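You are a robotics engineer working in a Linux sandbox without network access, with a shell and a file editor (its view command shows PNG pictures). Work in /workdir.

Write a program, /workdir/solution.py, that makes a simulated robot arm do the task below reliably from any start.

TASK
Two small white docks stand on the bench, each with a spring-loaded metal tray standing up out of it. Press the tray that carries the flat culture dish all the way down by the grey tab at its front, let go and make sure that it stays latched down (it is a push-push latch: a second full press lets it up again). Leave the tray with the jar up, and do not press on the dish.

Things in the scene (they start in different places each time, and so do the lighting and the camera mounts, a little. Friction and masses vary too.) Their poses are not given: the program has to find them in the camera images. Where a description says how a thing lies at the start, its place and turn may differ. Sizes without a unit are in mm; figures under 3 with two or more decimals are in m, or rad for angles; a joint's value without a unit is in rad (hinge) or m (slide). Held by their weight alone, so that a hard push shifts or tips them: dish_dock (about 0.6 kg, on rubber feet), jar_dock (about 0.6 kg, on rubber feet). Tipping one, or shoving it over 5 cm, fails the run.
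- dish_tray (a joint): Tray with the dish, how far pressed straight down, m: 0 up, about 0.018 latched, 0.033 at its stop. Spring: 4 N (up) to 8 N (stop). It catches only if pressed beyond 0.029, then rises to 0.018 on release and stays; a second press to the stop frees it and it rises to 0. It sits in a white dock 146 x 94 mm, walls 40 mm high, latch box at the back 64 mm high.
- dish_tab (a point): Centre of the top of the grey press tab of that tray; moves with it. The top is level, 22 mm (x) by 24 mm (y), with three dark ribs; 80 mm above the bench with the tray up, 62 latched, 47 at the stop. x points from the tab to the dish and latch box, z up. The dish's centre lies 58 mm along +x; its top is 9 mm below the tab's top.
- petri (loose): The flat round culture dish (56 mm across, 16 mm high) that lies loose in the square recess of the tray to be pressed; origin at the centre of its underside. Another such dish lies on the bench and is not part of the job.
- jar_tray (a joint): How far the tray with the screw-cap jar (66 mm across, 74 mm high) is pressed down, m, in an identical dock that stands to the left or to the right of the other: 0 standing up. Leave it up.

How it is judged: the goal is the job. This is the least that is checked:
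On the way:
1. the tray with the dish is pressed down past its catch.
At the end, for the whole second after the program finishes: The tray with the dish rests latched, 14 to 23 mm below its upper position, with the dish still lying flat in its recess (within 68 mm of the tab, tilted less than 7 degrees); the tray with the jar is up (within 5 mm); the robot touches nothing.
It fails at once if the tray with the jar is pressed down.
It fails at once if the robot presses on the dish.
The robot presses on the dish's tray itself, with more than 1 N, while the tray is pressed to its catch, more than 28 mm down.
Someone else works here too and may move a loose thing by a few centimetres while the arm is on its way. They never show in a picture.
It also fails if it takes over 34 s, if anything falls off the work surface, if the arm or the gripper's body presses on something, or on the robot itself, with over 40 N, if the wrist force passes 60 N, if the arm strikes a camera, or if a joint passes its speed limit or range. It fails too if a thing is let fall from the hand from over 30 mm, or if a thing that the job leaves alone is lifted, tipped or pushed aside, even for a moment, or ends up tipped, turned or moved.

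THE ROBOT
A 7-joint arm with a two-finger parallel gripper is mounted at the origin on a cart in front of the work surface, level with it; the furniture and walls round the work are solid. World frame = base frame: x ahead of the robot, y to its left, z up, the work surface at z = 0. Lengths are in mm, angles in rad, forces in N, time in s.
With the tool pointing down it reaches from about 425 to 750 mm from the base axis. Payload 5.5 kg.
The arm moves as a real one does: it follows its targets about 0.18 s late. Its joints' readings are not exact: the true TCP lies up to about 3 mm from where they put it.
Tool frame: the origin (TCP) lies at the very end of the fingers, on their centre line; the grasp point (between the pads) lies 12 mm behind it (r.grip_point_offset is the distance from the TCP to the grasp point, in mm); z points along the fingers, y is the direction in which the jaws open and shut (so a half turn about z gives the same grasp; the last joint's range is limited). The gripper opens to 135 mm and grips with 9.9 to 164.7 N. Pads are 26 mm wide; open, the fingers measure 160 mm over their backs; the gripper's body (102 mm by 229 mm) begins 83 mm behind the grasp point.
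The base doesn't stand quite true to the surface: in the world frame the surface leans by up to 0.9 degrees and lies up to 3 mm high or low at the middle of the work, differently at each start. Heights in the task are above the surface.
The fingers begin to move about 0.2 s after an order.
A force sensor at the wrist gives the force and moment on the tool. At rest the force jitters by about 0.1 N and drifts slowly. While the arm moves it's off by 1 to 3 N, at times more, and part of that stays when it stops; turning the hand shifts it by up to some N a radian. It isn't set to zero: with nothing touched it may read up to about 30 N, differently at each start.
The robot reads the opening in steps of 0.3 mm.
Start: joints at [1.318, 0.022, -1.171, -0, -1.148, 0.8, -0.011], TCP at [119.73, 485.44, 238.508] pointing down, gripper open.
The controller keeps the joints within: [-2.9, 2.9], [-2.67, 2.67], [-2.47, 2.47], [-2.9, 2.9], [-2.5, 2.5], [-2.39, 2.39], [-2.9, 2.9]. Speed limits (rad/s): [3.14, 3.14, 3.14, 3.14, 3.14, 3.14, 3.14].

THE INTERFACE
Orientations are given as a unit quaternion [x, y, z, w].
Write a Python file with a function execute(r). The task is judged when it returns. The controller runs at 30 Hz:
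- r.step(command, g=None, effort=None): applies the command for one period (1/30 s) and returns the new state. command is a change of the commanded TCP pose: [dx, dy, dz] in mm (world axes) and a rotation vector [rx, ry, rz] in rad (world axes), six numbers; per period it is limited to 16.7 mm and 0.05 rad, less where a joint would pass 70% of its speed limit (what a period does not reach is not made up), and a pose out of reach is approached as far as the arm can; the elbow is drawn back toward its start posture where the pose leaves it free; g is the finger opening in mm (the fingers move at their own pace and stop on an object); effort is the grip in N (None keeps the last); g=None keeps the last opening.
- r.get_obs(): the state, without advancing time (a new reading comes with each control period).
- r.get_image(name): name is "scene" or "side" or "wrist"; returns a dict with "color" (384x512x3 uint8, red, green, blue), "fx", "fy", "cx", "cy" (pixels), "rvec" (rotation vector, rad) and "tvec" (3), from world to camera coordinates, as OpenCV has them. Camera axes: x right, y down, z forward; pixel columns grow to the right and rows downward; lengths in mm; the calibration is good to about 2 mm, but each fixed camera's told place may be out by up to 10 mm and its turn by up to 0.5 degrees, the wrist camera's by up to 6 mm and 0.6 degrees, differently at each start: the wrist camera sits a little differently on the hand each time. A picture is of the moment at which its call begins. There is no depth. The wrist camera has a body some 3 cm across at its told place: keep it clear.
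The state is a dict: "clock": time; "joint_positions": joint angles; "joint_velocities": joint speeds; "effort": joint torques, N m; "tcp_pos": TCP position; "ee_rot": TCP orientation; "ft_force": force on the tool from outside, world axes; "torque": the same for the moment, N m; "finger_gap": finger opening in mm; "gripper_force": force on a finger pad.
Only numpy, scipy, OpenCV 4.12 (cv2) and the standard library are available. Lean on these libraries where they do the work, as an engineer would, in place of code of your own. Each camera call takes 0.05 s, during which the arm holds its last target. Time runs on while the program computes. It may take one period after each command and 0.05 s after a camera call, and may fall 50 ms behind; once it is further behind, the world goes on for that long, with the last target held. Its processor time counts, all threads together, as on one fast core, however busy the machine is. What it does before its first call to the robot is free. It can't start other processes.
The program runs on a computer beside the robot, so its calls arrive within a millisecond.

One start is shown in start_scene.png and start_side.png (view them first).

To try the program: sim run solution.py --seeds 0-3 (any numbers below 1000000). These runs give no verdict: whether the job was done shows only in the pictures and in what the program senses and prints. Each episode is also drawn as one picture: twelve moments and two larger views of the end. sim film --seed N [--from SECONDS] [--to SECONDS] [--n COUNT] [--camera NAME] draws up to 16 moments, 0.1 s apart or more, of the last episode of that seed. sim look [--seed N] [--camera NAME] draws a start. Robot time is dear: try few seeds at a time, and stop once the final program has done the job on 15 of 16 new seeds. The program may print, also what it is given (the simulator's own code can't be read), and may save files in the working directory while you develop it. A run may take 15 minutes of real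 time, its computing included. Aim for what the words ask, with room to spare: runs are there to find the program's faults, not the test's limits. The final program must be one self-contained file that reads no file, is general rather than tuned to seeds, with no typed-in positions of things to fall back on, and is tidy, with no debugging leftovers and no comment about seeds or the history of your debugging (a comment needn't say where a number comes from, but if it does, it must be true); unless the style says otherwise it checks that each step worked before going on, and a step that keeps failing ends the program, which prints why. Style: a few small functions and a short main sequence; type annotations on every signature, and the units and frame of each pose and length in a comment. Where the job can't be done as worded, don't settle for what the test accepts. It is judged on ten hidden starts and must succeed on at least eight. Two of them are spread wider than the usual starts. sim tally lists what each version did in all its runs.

View /workdir/start_scene.png

View /workdir/start_side.png

```bash
cd /workdir; ls -la; sim --help; sim run --help; sim look --help; sim film --help; python -c "import cv2,scipy;print(cv2.__version__,scipy.__version__)"; nproc
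```

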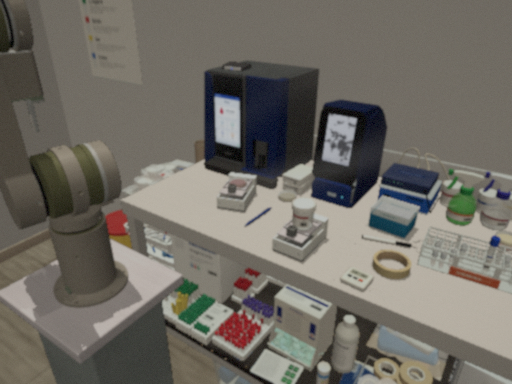

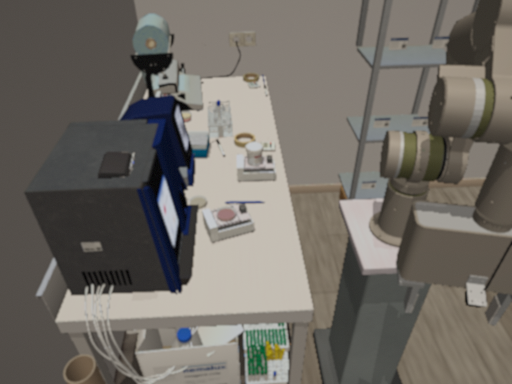

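```text
total 536
drwxr-xr-x  3 agent agent   4096 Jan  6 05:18 .
drwxr-xr-x 23 root  root    4096 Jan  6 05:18 ..
drwxr-xr-x  2 agent agent   4096 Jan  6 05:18 pics
-rw-r--r--  1 agent agent 303321 Jan  1  1970 start_scene.png
-rw-r--r--  1 agent agent 227073 Jan  1  1970 start_side.png
usage: sim [-h] {run,look,film,tally} ...

positional arguments:
  {run,look,film,tally}

options:
  -h, --help            show this help message and exit
usage: sim run [-h] [--seeds SEEDS] [--film] program

positional arguments:
  program

options:
  -h, --help     show this help message and exit
  --seeds SEEDS
  --film
usage: sim look [-h] [--seed SEED] [--camera CAMERA]

options:
  -h, --help       show this help message and exit
  --seed SEED
  --camera CAMERA
usage: sim film [-h] [--seed SEED] [--from START] [--to STOP] [--n N]
                [--camera CAMERA]

options:
  -h, --help       show this help message and exit
  --seed SEED
  --from START
  --to STOP
  --n N
  --camera CAMERA
4.12.0 1.16.1
4
```

```bash
cd /workdir; for s in 0 1 2 3 4 5; do sim look --seed $s; done; sim look --seed 0 --camera wrist; ls pics; python -c "import matplotlib, PIL"
```

```text
picture: /workdir/pics/look_1.png
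picture: /workdir/pics/look_2.png
picture: /workdir/pics/look_3.png
picture: /workdir/pics/look_4.png
picture: /workdir/pics/look_5.png
picture: /workdir/pics/look_6.png
picture: /workdir/pics/look_7.png
look_1.png
look_2.png
look_3.png
look_4.png
look_5.png
look_6.png
look_7.png
Traceback (most recent call last):
  File "<string>", line 1, in <module>
    import matplotlib, PIL
ModuleNotFoundError: No module named 'matplotlib'
```

```bash
cd /workdir; python -c "
import cv2,numpy as np
I=[cv2.imread(f'pics/look_{i}.png') for i in range(1,8)]
print([i.shape for i in I])
"
```

View /workdir/pics/look_2.png

View /workdir/pics/look_7.png

```text
[(384, 512, 3), (384, 512, 3), (384, 512, 3), (384, 512, 3), (384, 512, 3), (384, 512, 3), (384, 512, 3)]
```

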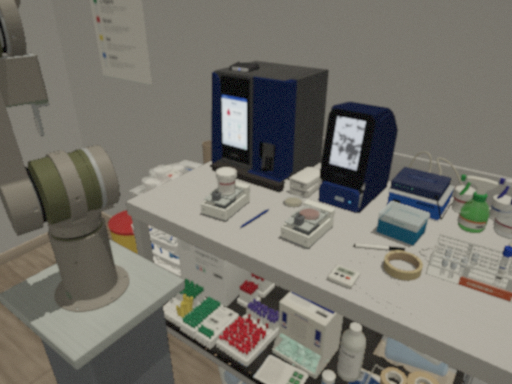

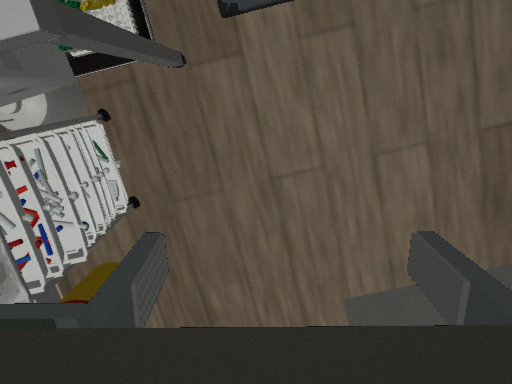

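```bash
cd /workdir; python -c "
import cv2,numpy as np
I=[cv2.resize(cv2.imread(f'pics/look_{i}.png')[120:300,150:410],None,fx=2.4,fy=2.4,interpolation=cv2.INTER_CUBIC) for i in range(1,7)]
cv2.imwrite('m.png',np.vstack([np.hstack(I[:3]),np.hstack(I[3:])]))
"
mkdir -p d; cat > p0.py <<'E'
import numpy as np, cv2, pickle
from scipy.spatial.transform import Rotation as R
def execute(r):
    np.set_printoptions(precision=3,suppress=True)
    o=r.get_obs(); print(o); print(dir(r), r.grip_point_offset)
    print(R.from_quat(o['ee_rot']).as_matrix())
    for n in ['scene','side','wrist']:
        im=r.get_image(n); Rm=cv2.Rodrigues(np.array(im['rvec']))[0]; C=-Rm.T@np.array(im['tvec'])
        print(n,{k:v for k,v in im.items() if k!='color'},C,Rm)
    T=R.from_quat(o['ee_rot']).as_matrix()
    print(T.T@(C-o['tcp_pos']), T.T@Rm.T)
E
sim run p0.py --seeds 0
```

View /workdir/m.png

```text
seed 0: ran (1.45 s)
  peaks (forces smoothed over 0.04 s; joint_speed as a share of its limit): {'wrist_N': 0.04, 'joint_speed': 0.0}
  printed:
    {'clock': 0.0, 'joint_positions': array([ 1.318,  0.023, -1.172,  0.   , -1.148,  0.8  , -0.011]), 'joint_velocities': array([-0.002, -0.001, -0.002, -0.   ,  0.002,  0.004,  0.001]), 'effort': array([ -0.066, -40.923,  39.731,  -1.761,   5.63 ,   0.019,   0.005]), 'tcp_pos': array([119.61 , 485.126, 237.968]), 'ee_rot': array([-0.617,  0.787, -0.   , -0.001]), 'ft_force': array([  4.28 ,   8.049, -13.472]), 'torque': array([ 0.337, -0.033,  0.086]), 'gripper_force': 0.0, 'finger_gap': 135.2}
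    ['Unreachable', '__class__', '__delattr__', '__dict__', '__dir__', '__doc__', '__eq__', '__format__', '__ge__', '__getattribute__', '__getstate__', '__gt__', '__hash__', '__init__', '__init_subclass__', '__le__', '__lt__', '__module__', '__ne__', '__new__', '__reduce__', '__reduce_ex__', '__repr__', '__setattr__', '__sizeof__', '__str__', '__subclasshook__', '__weakref__', 'get_image', 'get_obs', 'grip_point_offset', 'step'] 11.5
    [[-0.239 -0.971 -0.   ]
     [-0.971  0.239 -0.001]
     [ 0.001  0.    -1.   ]]
    scene {'fx': 395.9056242509486, 'fy': 395.9056242509486, 'cx': 254.05825287807815, 'cy': 197.9260907788387, 'rvec': array([ 1.862, -0.983,  0.54 ]), 'tvec': array([-389.023,  213.469,  981.603])} [-380.548 -782.897  634.593] [[ 0.583 -0.812 -0.039]
     [-0.403 -0.246 -0.882]
     [ 0.706  0.529 -0.47 ]]
    side {'fx': 393.37731188051066, 'fy': 393.37731188051066, 'cx': 247.15615037032404, 'cy': 187.12102881802156, 'rvec': array([ 0.069,  2.803, -1.384]), 'tvec': array([ 464.41 ,  138.529, 1267.763])} [500.47  900.067 884.024] [[-0.999  0.046 -0.006]
     [ 0.033  0.607 -0.794]
     [-0.032 -0.793 -0.608]]
    wrist {'fx': 375.18538176083774, 'fy': 375.18538176083774, 'cx': 255.69261197269643, 'cy': 190.41795065573822, 'rvec': array([-0.37 , -3.054, -0.442]), 'tvec': array([  16.27 , -515.664,  299.983])} [113.981 393.771 433.723] [[-0.971  0.239  0.001]
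     [ 0.229  0.931  0.283]
     [ 0.067  0.275 -0.959]]
    [  90.294  -16.392 -195.642] [[ 0.001 -0.959 -0.284]
     [ 1.     0.     0.001]
     [-0.001 -0.284  0.959]]
1 run
```

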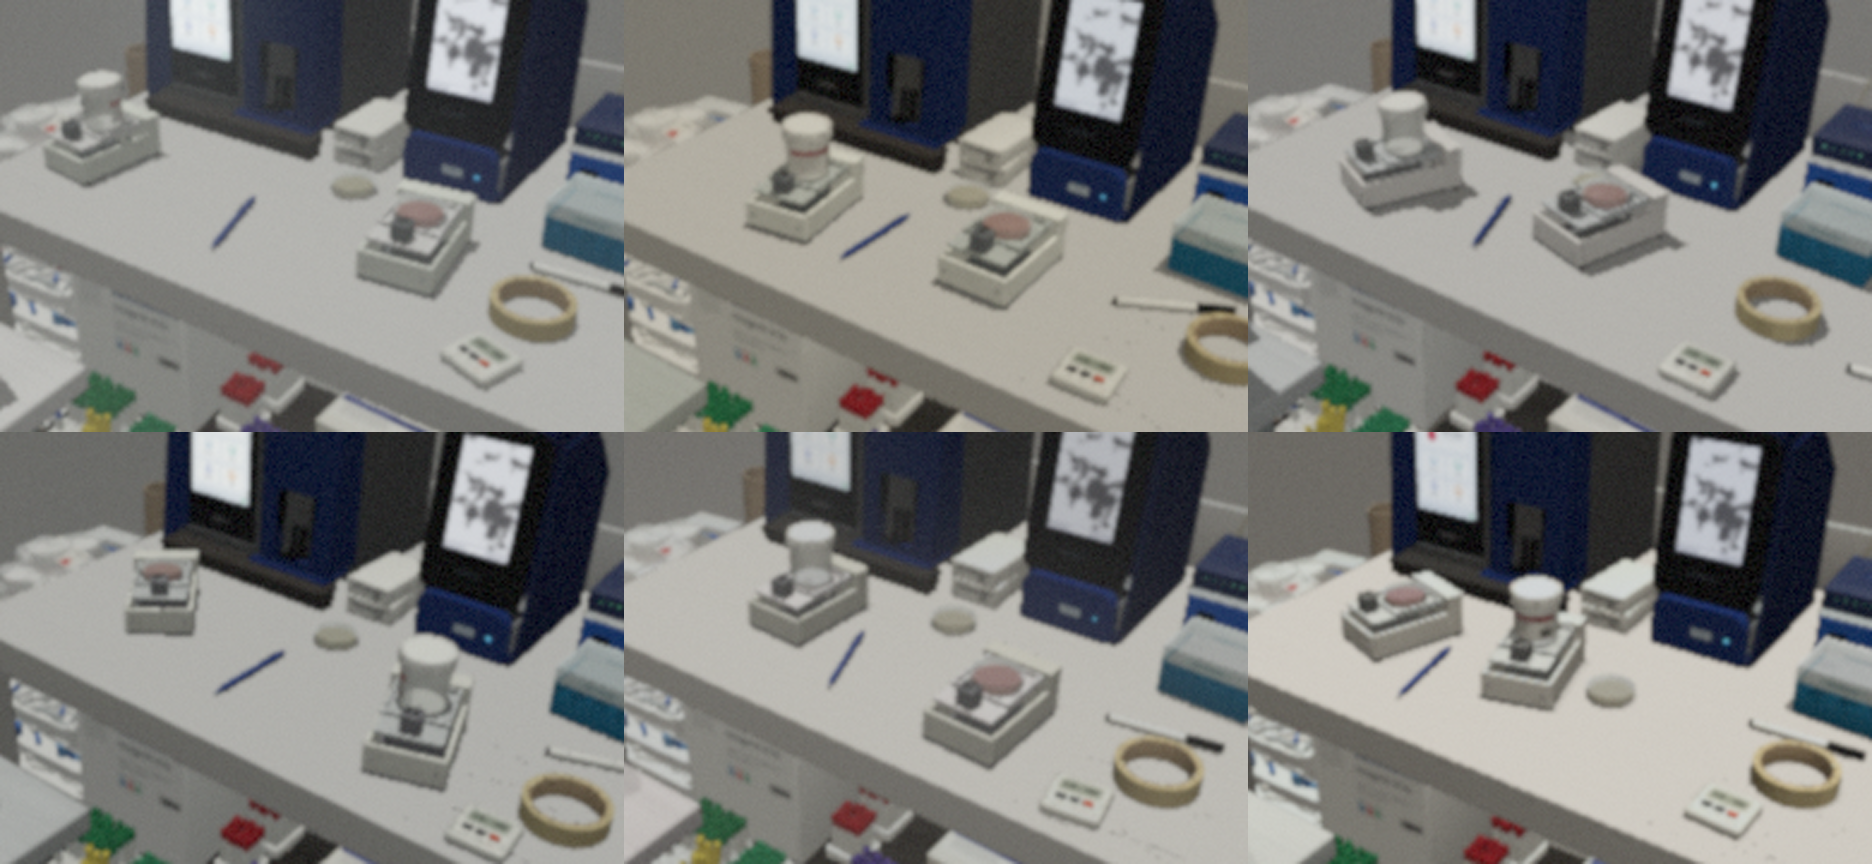

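```bash
cd /workdir; cat > p1.py <<'E'
import numpy as np, cv2, pickle, time
from scipy.spatial.transform import Rotation as R
def execute(r):
    D={n:r.get_image(n) for n in ['scene','side']}
    pickle.dump(D,open(f'd/f_{time.time():.0f}_{D["scene"]["fx"]:.2f}.pkl','wb'))
E
sim run p1.py --seeds 0-3 | grep -v peaks
cat > rect.py <<'E'
import numpy as np, cv2, pickle, glob
def rect(im,z,x0=300,x1=950,y0=-450,y1=450,s=1.):
    X,Y=np.meshgrid(np.arange(x1,x0,-s),np.arange(y1,y0,-s),indexing='ij')
    P=np.stack([X,Y,X*0+z],-1)@cv2.Rodrigues(np.array(im['rvec']))[0].T+im['tvec']
    return cv2.remap(im['color'],(P[...,0]/P[...,2]*im['fx']+im['cx']).astype('f4'),(P[...,1]/P[...,2]*im['fy']+im['cy']).astype('f4'),cv2.INTER_CUBIC)[...,::-1].copy()
if __name__=='__main__':
  rows=[]
  for f in sorted(glob.glob('d/f_*'))[:2]:
    D=pickle.load(open(f,'rb')); row=[]
    for n in D:
        a=rect(D[n],0)
        for x in range(400,950,100): cv2.line(a,(0,950-x),(900,950-x),(0,255,0),1); cv2.putText(a,str(x),(0,950-x),0,.5,(0,0,255))
        for y in range(-400,450,100): cv2.line(a,(450-y,0),(450-y,650),(0,255,0),1); cv2.putText(a,str(y),(450-y,640),0,.5,(0,0,255))
        row.append(a)
    rows.append(np.hstack(row))
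  cv2.imwrite('m.png',np.vstack(rows))
E
python rect.py
```

View /workdir/m.png

```text
seed 0: ran (1.4 s)
seed 1: ran (1.4 s)
seed 2: ran (1.4 s)
seed 3: ran (1.4 s)
4 run
```

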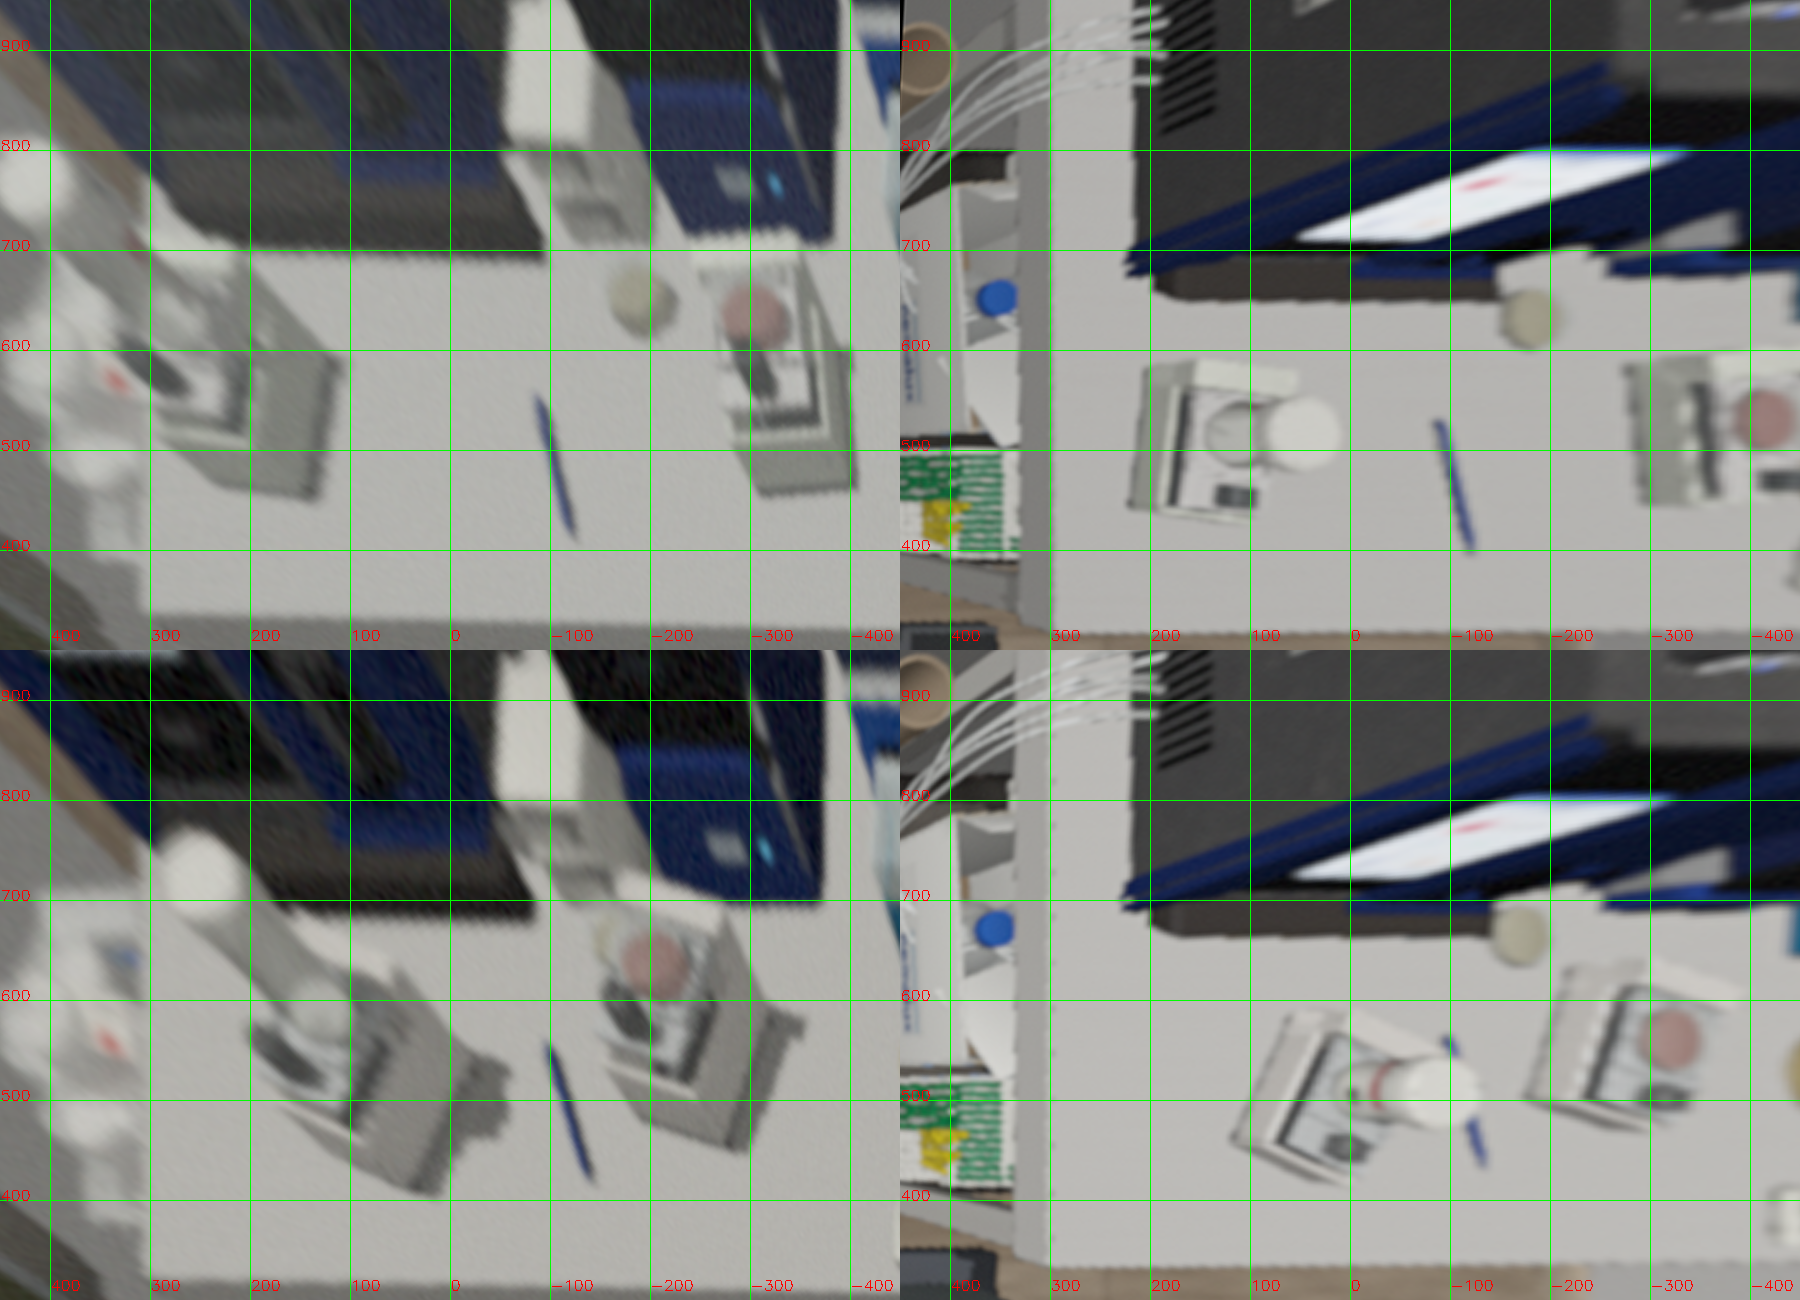

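```bash
cd /workdir; rm pics/look*; for s in $(seq 10 39); do f=$(sim look --seed $s | awk '{print $2}'); cp $f d/scene_$s.png; f=$(sim look --seed $s --camera side| awk '{print $2}'); cp $f d/side_$s.png; done; python -c "
import cv2,numpy as np
I=[cv2.resize(cv2.imread(f'd/scene_{i}.png')[140:290,170:390],None,fx=1.5,fy=1.5,interpolation=cv2.INTER_CUBIC) for i in range(10,40)]
cv2.imwrite('m.png',np.vstack([np.hstack(I[i:i+6]) for i in range(0,30,6)]))
I=[cv2.resize(cv2.imread(f'd/side_{i}.png')[120:280,160:320],None,fx=1.5,fy=1.5,interpolation=cv2.INTER_CUBIC) for i in range(10,40)]
cv2.imwrite('m2.png',np.vstack([np.hstack(I[i:i+6]) for i in range(0,30,6)]))
"
```

View /workdir/m.png

View /workdir/m2.png

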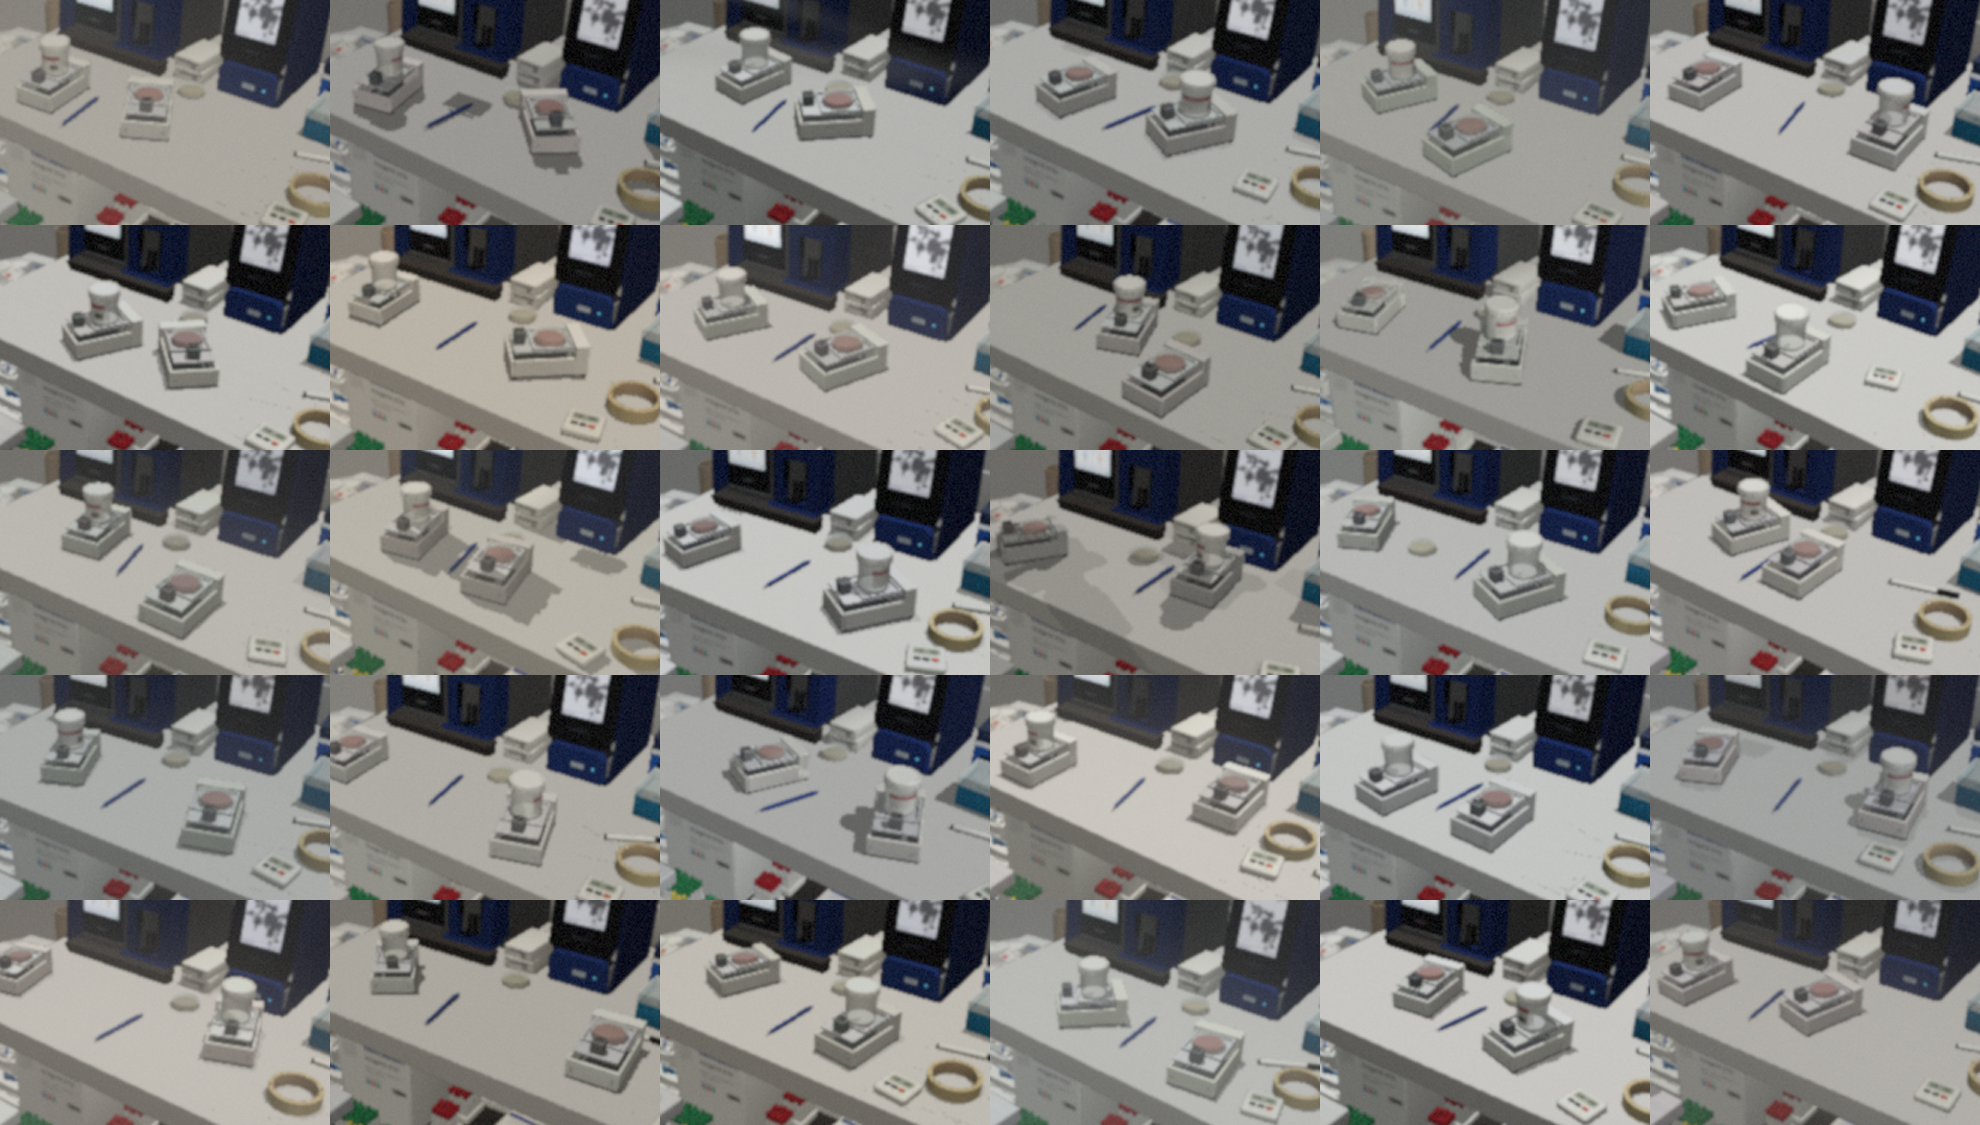

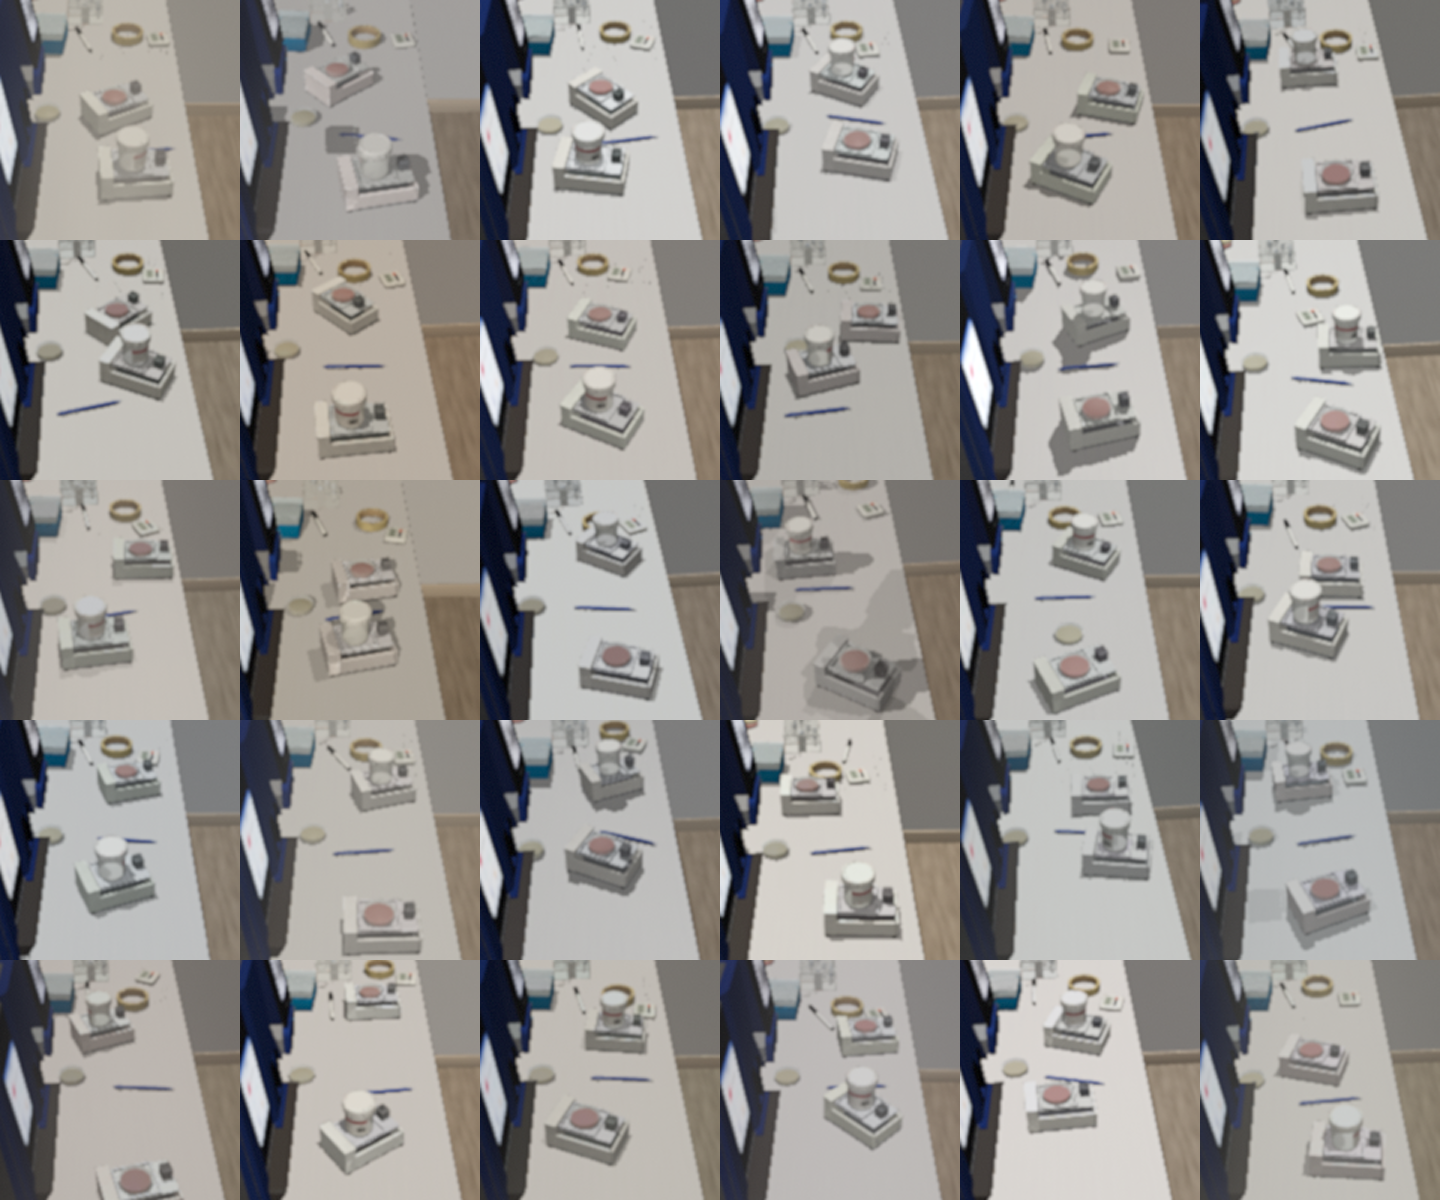

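```bash
cd /workdir; cat > base.py <<'E'
import numpy as np, cv2, pickle, time
from scipy.spatial.transform import Rotation
def top_view(im,centre,z,half,px):
    ax=np.arange(-half[0],half[0]+px/2,px)+centre[0]; ay=np.arange(-half[1],half[1]+px/2,px)+centre[1]
    X,Y=np.meshgrid(ax,ay,indexing='ij')
    P=np.stack([X,Y,np.full_like(X,z)],-1)@cv2.Rodrigues(np.array(im['rvec']))[0].T+im['tvec']
    v=cv2.remap(im['color'],(P[...,0]/P[...,2]*im['fx']+im['cx']).astype('f4'),(P[...,1]/P[...,2]*im['fy']+im['cy']).astype('f4'),cv2.INTER_LINEAR)
    return v,np.stack([X,Y],-1)
def disc(r0,r1,px):
    n=int(r1/px)+1; d=np.hypot(*np.mgrid[-n:n+1,-n:n+1])*px
    k=((d>=r0)&(d<=r1)).astype('f4'); return k/k.sum()
def dish_score(v,px):
    L=np.log(v.astype('f4')+20)
    rg=L[...,0]-L[...,1]; gb=L[...,1]-L[...,2]
    lit=v.min(-1)>70
    rg-=np.median(rg[lit]); gb-=np.median(gb[lit])
    p=np.clip(rg-np.abs(gb),0,0.15)
    return cv2.filter2D(p,-1,disc(0,24,px)-cv2.copyMakeBorder(np.zeros((1,1),'f4'),0,0,0,0,0))-cv2.filter2D(p,-1,disc(32,44,px))
def coarse(ims):
    S=[]
    for im in ims:
        v,XY=top_view(im,(530,0),62,(220,520),4.); S.append(cv2.GaussianBlur(dish_score(v,4.),(0,0),2.5))
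    s=np.minimum(*S); i=np.unravel_index(s.argmax(),s.shape)
    return XY[i],s[i],s,XY
def down(yaw): return Rotation.from_euler('z',yaw)*Rotation.from_euler('y',np.pi)
def wait(r,t,g=None):
    for _ in range(round(t*30)): o=r.step(np.zeros(6),g)
    return o
def move(r,goal,yaw,speed=300,settle=.4,g=0):
    o=r.get_obs(); p=np.array(o['tcp_pos']); goal=np.array(goal,float)
    rv=(down(yaw)*Rotation.from_quat(o['ee_rot']).inv()).as_rotvec()
    pol=lambda p:np.array([np.hypot(p[0],p[1]),np.arctan2(p[1],p[0]),p[2]])
    a,b=pol(p),pol(goal)
    n=int(30*max(.4,1.6*np.linalg.norm(goal-p)/speed,1.6*np.linalg.norm(rv)/1.2))
    s=(1-np.cos(np.linspace(0,np.pi,n+1)))/2
    q=a+s[:,None]*(b-a); P=np.c_[q[:,0]*np.cos(q[:,1]),q[:,0]*np.sin(q[:,1]),q[:,2]]
    for d,ds in zip(np.diff(P,axis=0),np.diff(s)): r.step(np.r_[d,rv*ds],g)
    o=wait(r,settle)
    print('move',goal,np.array(o['tcp_pos'])-goal,(down(yaw)*Rotation.from_quat(o['ee_rot']).inv()).as_rotvec(),o['joint_positions'],o['ft_force'],round(o['clock'],1))
E
cat base.py > p2.py; cat >> p2.py <<'E'
def execute(r):
    np.set_printoptions(precision=3,suppress=True,linewidth=200)
    ims=[r.get_image(n) for n in ['scene','side']]
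    d,s,_,_=coarse(ims); print(d,s)
    D=[]
    def snap(): D.append((r.get_obs(),r.get_image('wrist')))
    t=d-[58,0]
    move(r,[*t,230],0,400); snap()
    move(r,[*t,160],0); snap()
    move(r,[*t,160],.7); snap()
    move(r,[*t,160],-.7); snap()
    move(r,[*t,160],0); 
    move(r,[*t,110],0); snap()
    pickle.dump((ims,D),open(f'd/w_{time.time():.0f}_{ims[0]["fx"]:.2f}.pkl','wb'))
E
python - <<'E'
from base import *
import glob
for f in sorted(glob.glob('d/f_*')):
    D=pickle.load(open(f,'rb')); d,s,S,XY=coarse(list(D.values())); print(d,s,S[np.linalg.norm(XY-d,axis=-1)>60].max())
E
```

```text
[ 530. -340.] 0.0542468 0.003037455
[ 546. -248.] 0.047255136 0.003202647
```

```bash
cd /workdir; sim run p2.py --seeds 11,17,27 ; cat > show.py <<'E'
import pickle,glob,cv2,numpy as np
rows=[]
for f in sorted(glob.glob('d/w_*')):
    ims,D=pickle.load(open(f,'rb')); rows.append(np.hstack([D[i][1]['color'][...,::-1] for i in (0,1,2,4)]))
cv2.imwrite('m.png',np.vstack(rows))
E
python show.py
```

View /workdir/m.png

```text
seed 11: ran (11.95 s)
  peaks (forces smoothed over 0.04 s; joint_speed as a share of its limit): {'wrist_N': 2.86, 'joint_speed': 0.38}
  printed:
    [ 538. -296.] 0.040053636
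    move [ 480. -296.  230.] [0.161 0.316 0.586] [ 0.001  0.001 -0.   ] [-0.562  0.194 -1.022  0.    -1.056  0.867 -0.562] [-6.473  4.437 -4.807] 3.9
    move [ 480. -296.  160.] [-0.32  -0.009  0.419] [-0.001 -0.002  0.   ] [-0.563  0.185 -1.173  0.    -1.047  0.739 -0.563] [-6.355  4.334 -4.835] 4.8
    move [ 480. -296.  160.] [ 0.052 -0.525 -0.291] [0.001 0.001 0.002] [-0.563  0.182 -1.178  0.    -1.047  0.734 -1.262] [-6.542  4.028 -4.479] 6.2
    move [ 480. -296.  160.] [ 0.671  0.105 -0.002] [-0.     0.003 -0.001] [-0.563  0.181 -1.179  0.002 -1.047  0.733  0.136] [-6.55   4.121 -4.665] 8.4
    move [ 480. -296.  160.] [ 0.486  1.278 -0.127] [-0.001  0.002  0.002] [-0.562  0.181 -1.179  0.002 -1.048  0.733 -0.559] [-6.801  4.501 -4.293] 9.8
    move [ 480. -296.  110.] [-0.781 -0.477  1.254] [ 0.003 -0.002 -0.003] [-0.561  0.188 -1.27  -0.003 -1.031  0.653 -0.565] [-6.495  4.208 -4.858] 10.6
seed 17: ran (12.02 s)
  peaks (forces smoothed over 0.04 s; joint_speed as a share of its limit): {'wrist_N': 2.85, 'joint_speed': 0.37}
  printed:
    [ 506. -328.] 0.06688751
    move [ 448. -328.  230.] [0.174 0.249 0.587] [ 0.001  0.001 -0.   ] [-0.642  0.17  -1.046  0.    -1.069  0.854 -0.642] [11.46   1.186 -3.574] 4.0
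    move [ 448. -328.  160.] [-0.351  0.032  0.446] [-0.001 -0.002  0.   ] [-0.643  0.16  -1.198  0.    -1.058  0.727 -0.642] [11.105  1.05  -3.631] 4.8
    move [ 448. -328.  160.] [ 0.291  0.104 -0.361] [-0.001  0.001  0.001] [-0.643  0.158 -1.203  0.001 -1.058  0.722 -1.341] [10.836  1.799 -3.257] 6.2
    move [ 448. -328.  160.] [ 0.454  0.231 -0.385] [-0.001  0.002 -0.002] [-0.643  0.158 -1.203  0.002 -1.058  0.722  0.056] [11.182  0.812 -3.326] 8.5
    move [ 448. -328.  160.] [-0.396 -0.898 -0.339] [0.001 0.    0.004] [-0.643  0.158 -1.203 -0.001 -1.058  0.722 -0.639] [10.931  0.863 -3.493] 9.9
    move [ 448. -328.  110.] [-0.154  0.174  2.251] [ 0.002 -0.    -0.004] [-0.641  0.162 -1.295 -0.002 -1.042  0.642 -0.644] [11.011  0.981 -3.69 ] 10.7
seed 27: ran (11.48 s)
  peaks (forces smoothed over 0.04 s; joint_speed as a share of its limit): {'wrist_N': 1.88, 'joint_speed': 0.37}
  printed:
    [ 470. -204.] 0.07094014
    move [ 412. -204.  230.] [0.257 0.28  0.774] [ 0.001  0.001 -0.   ] [-0.471 -0.091 -1.288  0.    -1.201  0.742 -0.472] [-3.196 -1.539  2.637] 3.5
    move [ 412. -204.  160.] [-0.76   0.226  0.441] [-0.001 -0.001  0.   ] [-0.473 -0.106 -1.448  0.    -1.183  0.618 -0.472] [-3.403 -1.72   2.761] 4.3
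    move [ 412. -204.  160.] [ 0.693 -0.535 -0.201] [0.001 0.001 0.001] [-0.473 -0.106 -1.45   0.    -1.178  0.618 -1.171] [-2.723 -1.362  2.866] 5.7
    move [ 412. -204.  160.] [ 0.594  0.125 -0.149] [-0.     0.003 -0.002] [-0.473 -0.109 -1.452  0.002 -1.178  0.618  0.225] [-3.355 -1.593  2.804] 8.0
    move [ 412. -204.  160.] [-0.706  0.774 -0.491] [-0.002 -0.     0.005] [-0.473 -0.109 -1.453  0.002 -1.178  0.62  -0.468] [-3.084 -1.763  2.767] 9.3
    move [ 412. -204.  110.] [-0.025 -0.332  1.408] [ 0.003 -0.001 -0.005] [-0.469 -0.103 -1.55  -0.003 -1.152  0.543 -0.474] [-3.041 -1.588  2.346] 10.1
seed 11 drawn, picture: /workdir/pics/film_8_11.png
seed 17 drawn, picture: /workdir/pics/film_8_17.png
seed 27 drawn, picture: /workdir/pics/film_8_27.png
3 run
```

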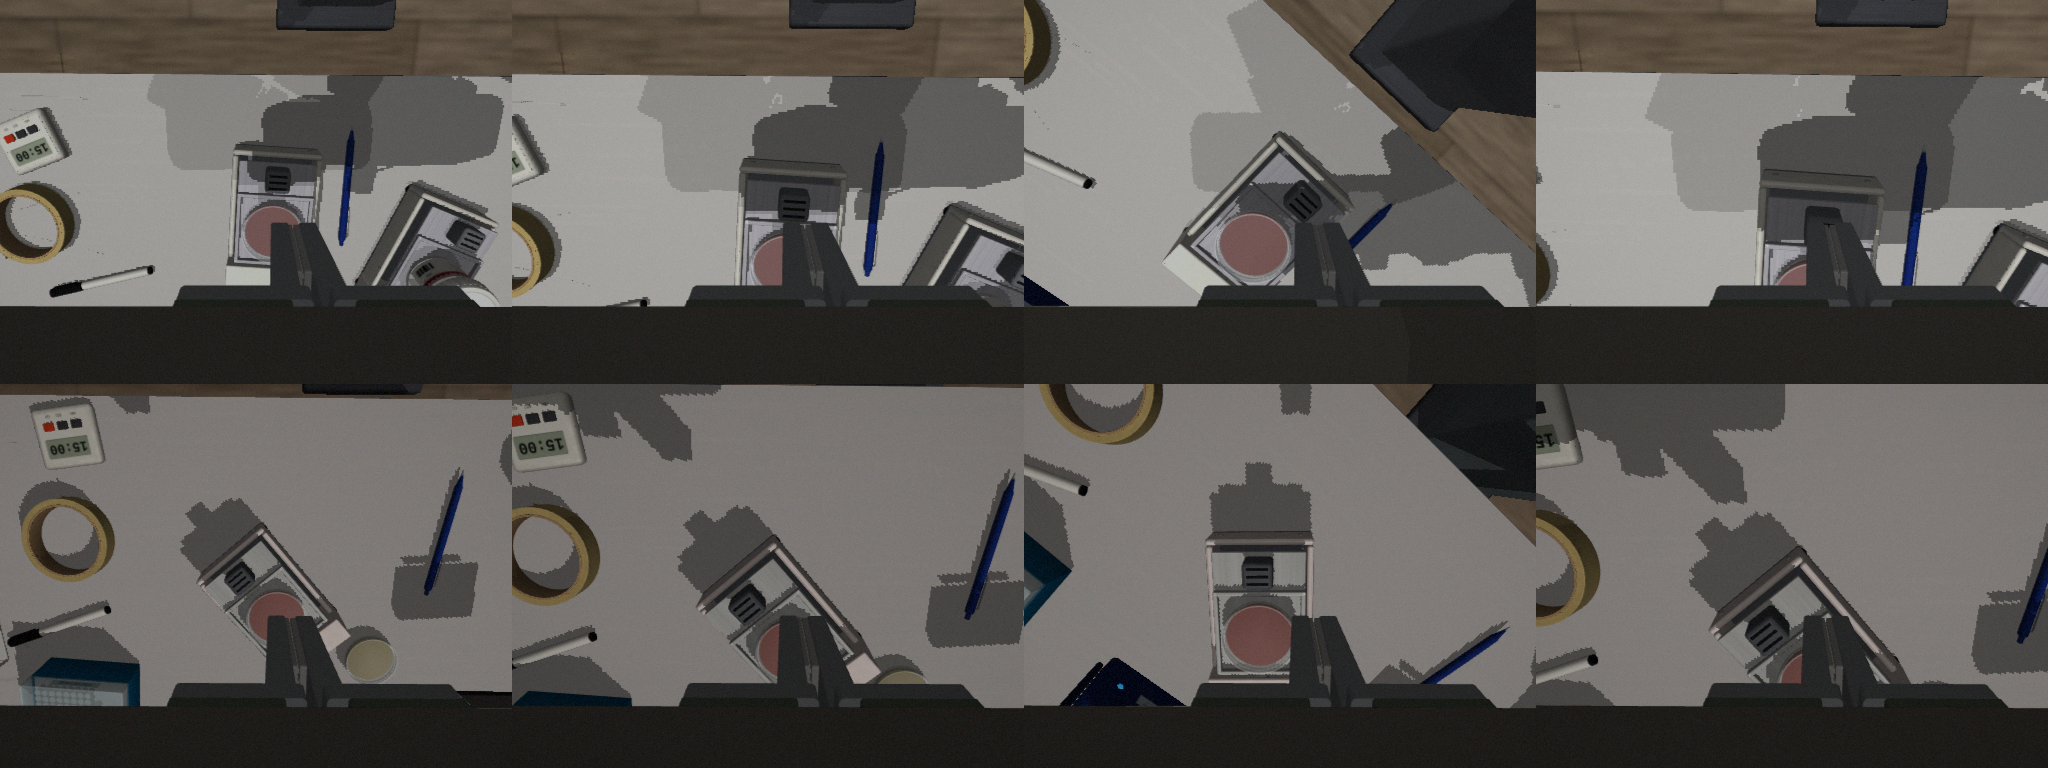

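```bash
cd /workdir; ls d/*.pkl; cat > show.py <<'E'
from base import *
import glob
rows=[]
np.set_printoptions(precision=3,suppress=True,linewidth=200)
for f in sorted(glob.glob('d/w_*')):
    ims,D=pickle.load(open(f,'rb')); row=[]
    for o,im in D:
        v,_=top_view(im,o['tcp_pos'][:2]+[15,10],80,(50,50),.25)
        row.append(cv2.convertScaleAbs(v[...,::-1],alpha=2))
        Rm=cv2.Rodrigues(np.array(im['rvec']))[0]; C=-Rm.T@np.array(im['tvec']);T=Rotation.from_quat(o['ee_rot']).as_matrix()
        print(T.T@(C-o['tcp_pos']),Rotation.from_matrix(T.T@Rm.T).as_rotvec(),im['fx'],im['cx'],im['cy'])
    rows.append(np.hstack(row))
cv2.imwrite('m.png',np.vstack(rows))
E
python show.py
```

View /workdir/m.png

```text
d/f_1799212832_395.91.pkl
d/f_1799212833_395.91.pkl
d/w_1799213074_395.91.pkl
d/w_1799213076_395.91.pkl
[  90.291  -16.37  -195.637] [-0.227 -0.226  1.558] 375.18538176083774 255.69261197269643 190.41795065573822
[  90.301  -16.37  -195.641] [-0.227 -0.226  1.558] 375.18538176083774 255.69261197269643 190.41795065573822
[  90.295  -16.373 -195.648] [-0.227 -0.226  1.558] 375.18538176083774 255.69261197269643 190.41795065573822
[  90.294  -16.376 -195.638] [-0.227 -0.226  1.558] 375.18538176083774 255.69261197269643 190.41795065573822
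[  90.296  -16.369 -195.642] [-0.227 -0.226  1.558] 375.18538176083774 255.69261197269643 190.41795065573822
[  90.291  -16.366 -195.644] [-0.227 -0.226  1.558] 375.18538176083774 255.69261197269643 190.41795065573822
[  90.289  -16.368 -195.647] [-0.227 -0.226  1.558] 375.18538176083774 255.69261197269643 190.41795065573822
[  90.284  -16.365 -195.634] [-0.227 -0.226  1.558] 375.18538176083774 255.69261197269643 190.41795065573822
[  90.291  -16.364 -195.652] [-0.227 -0.226  1.558] 375.18538176083774 255.69261197269643 190.41795065573822
[  90.288  -16.372 -195.639] [-0.227 -0.226  1.558] 375.18538176083774 255.69261197269643 190.41795065573822
```

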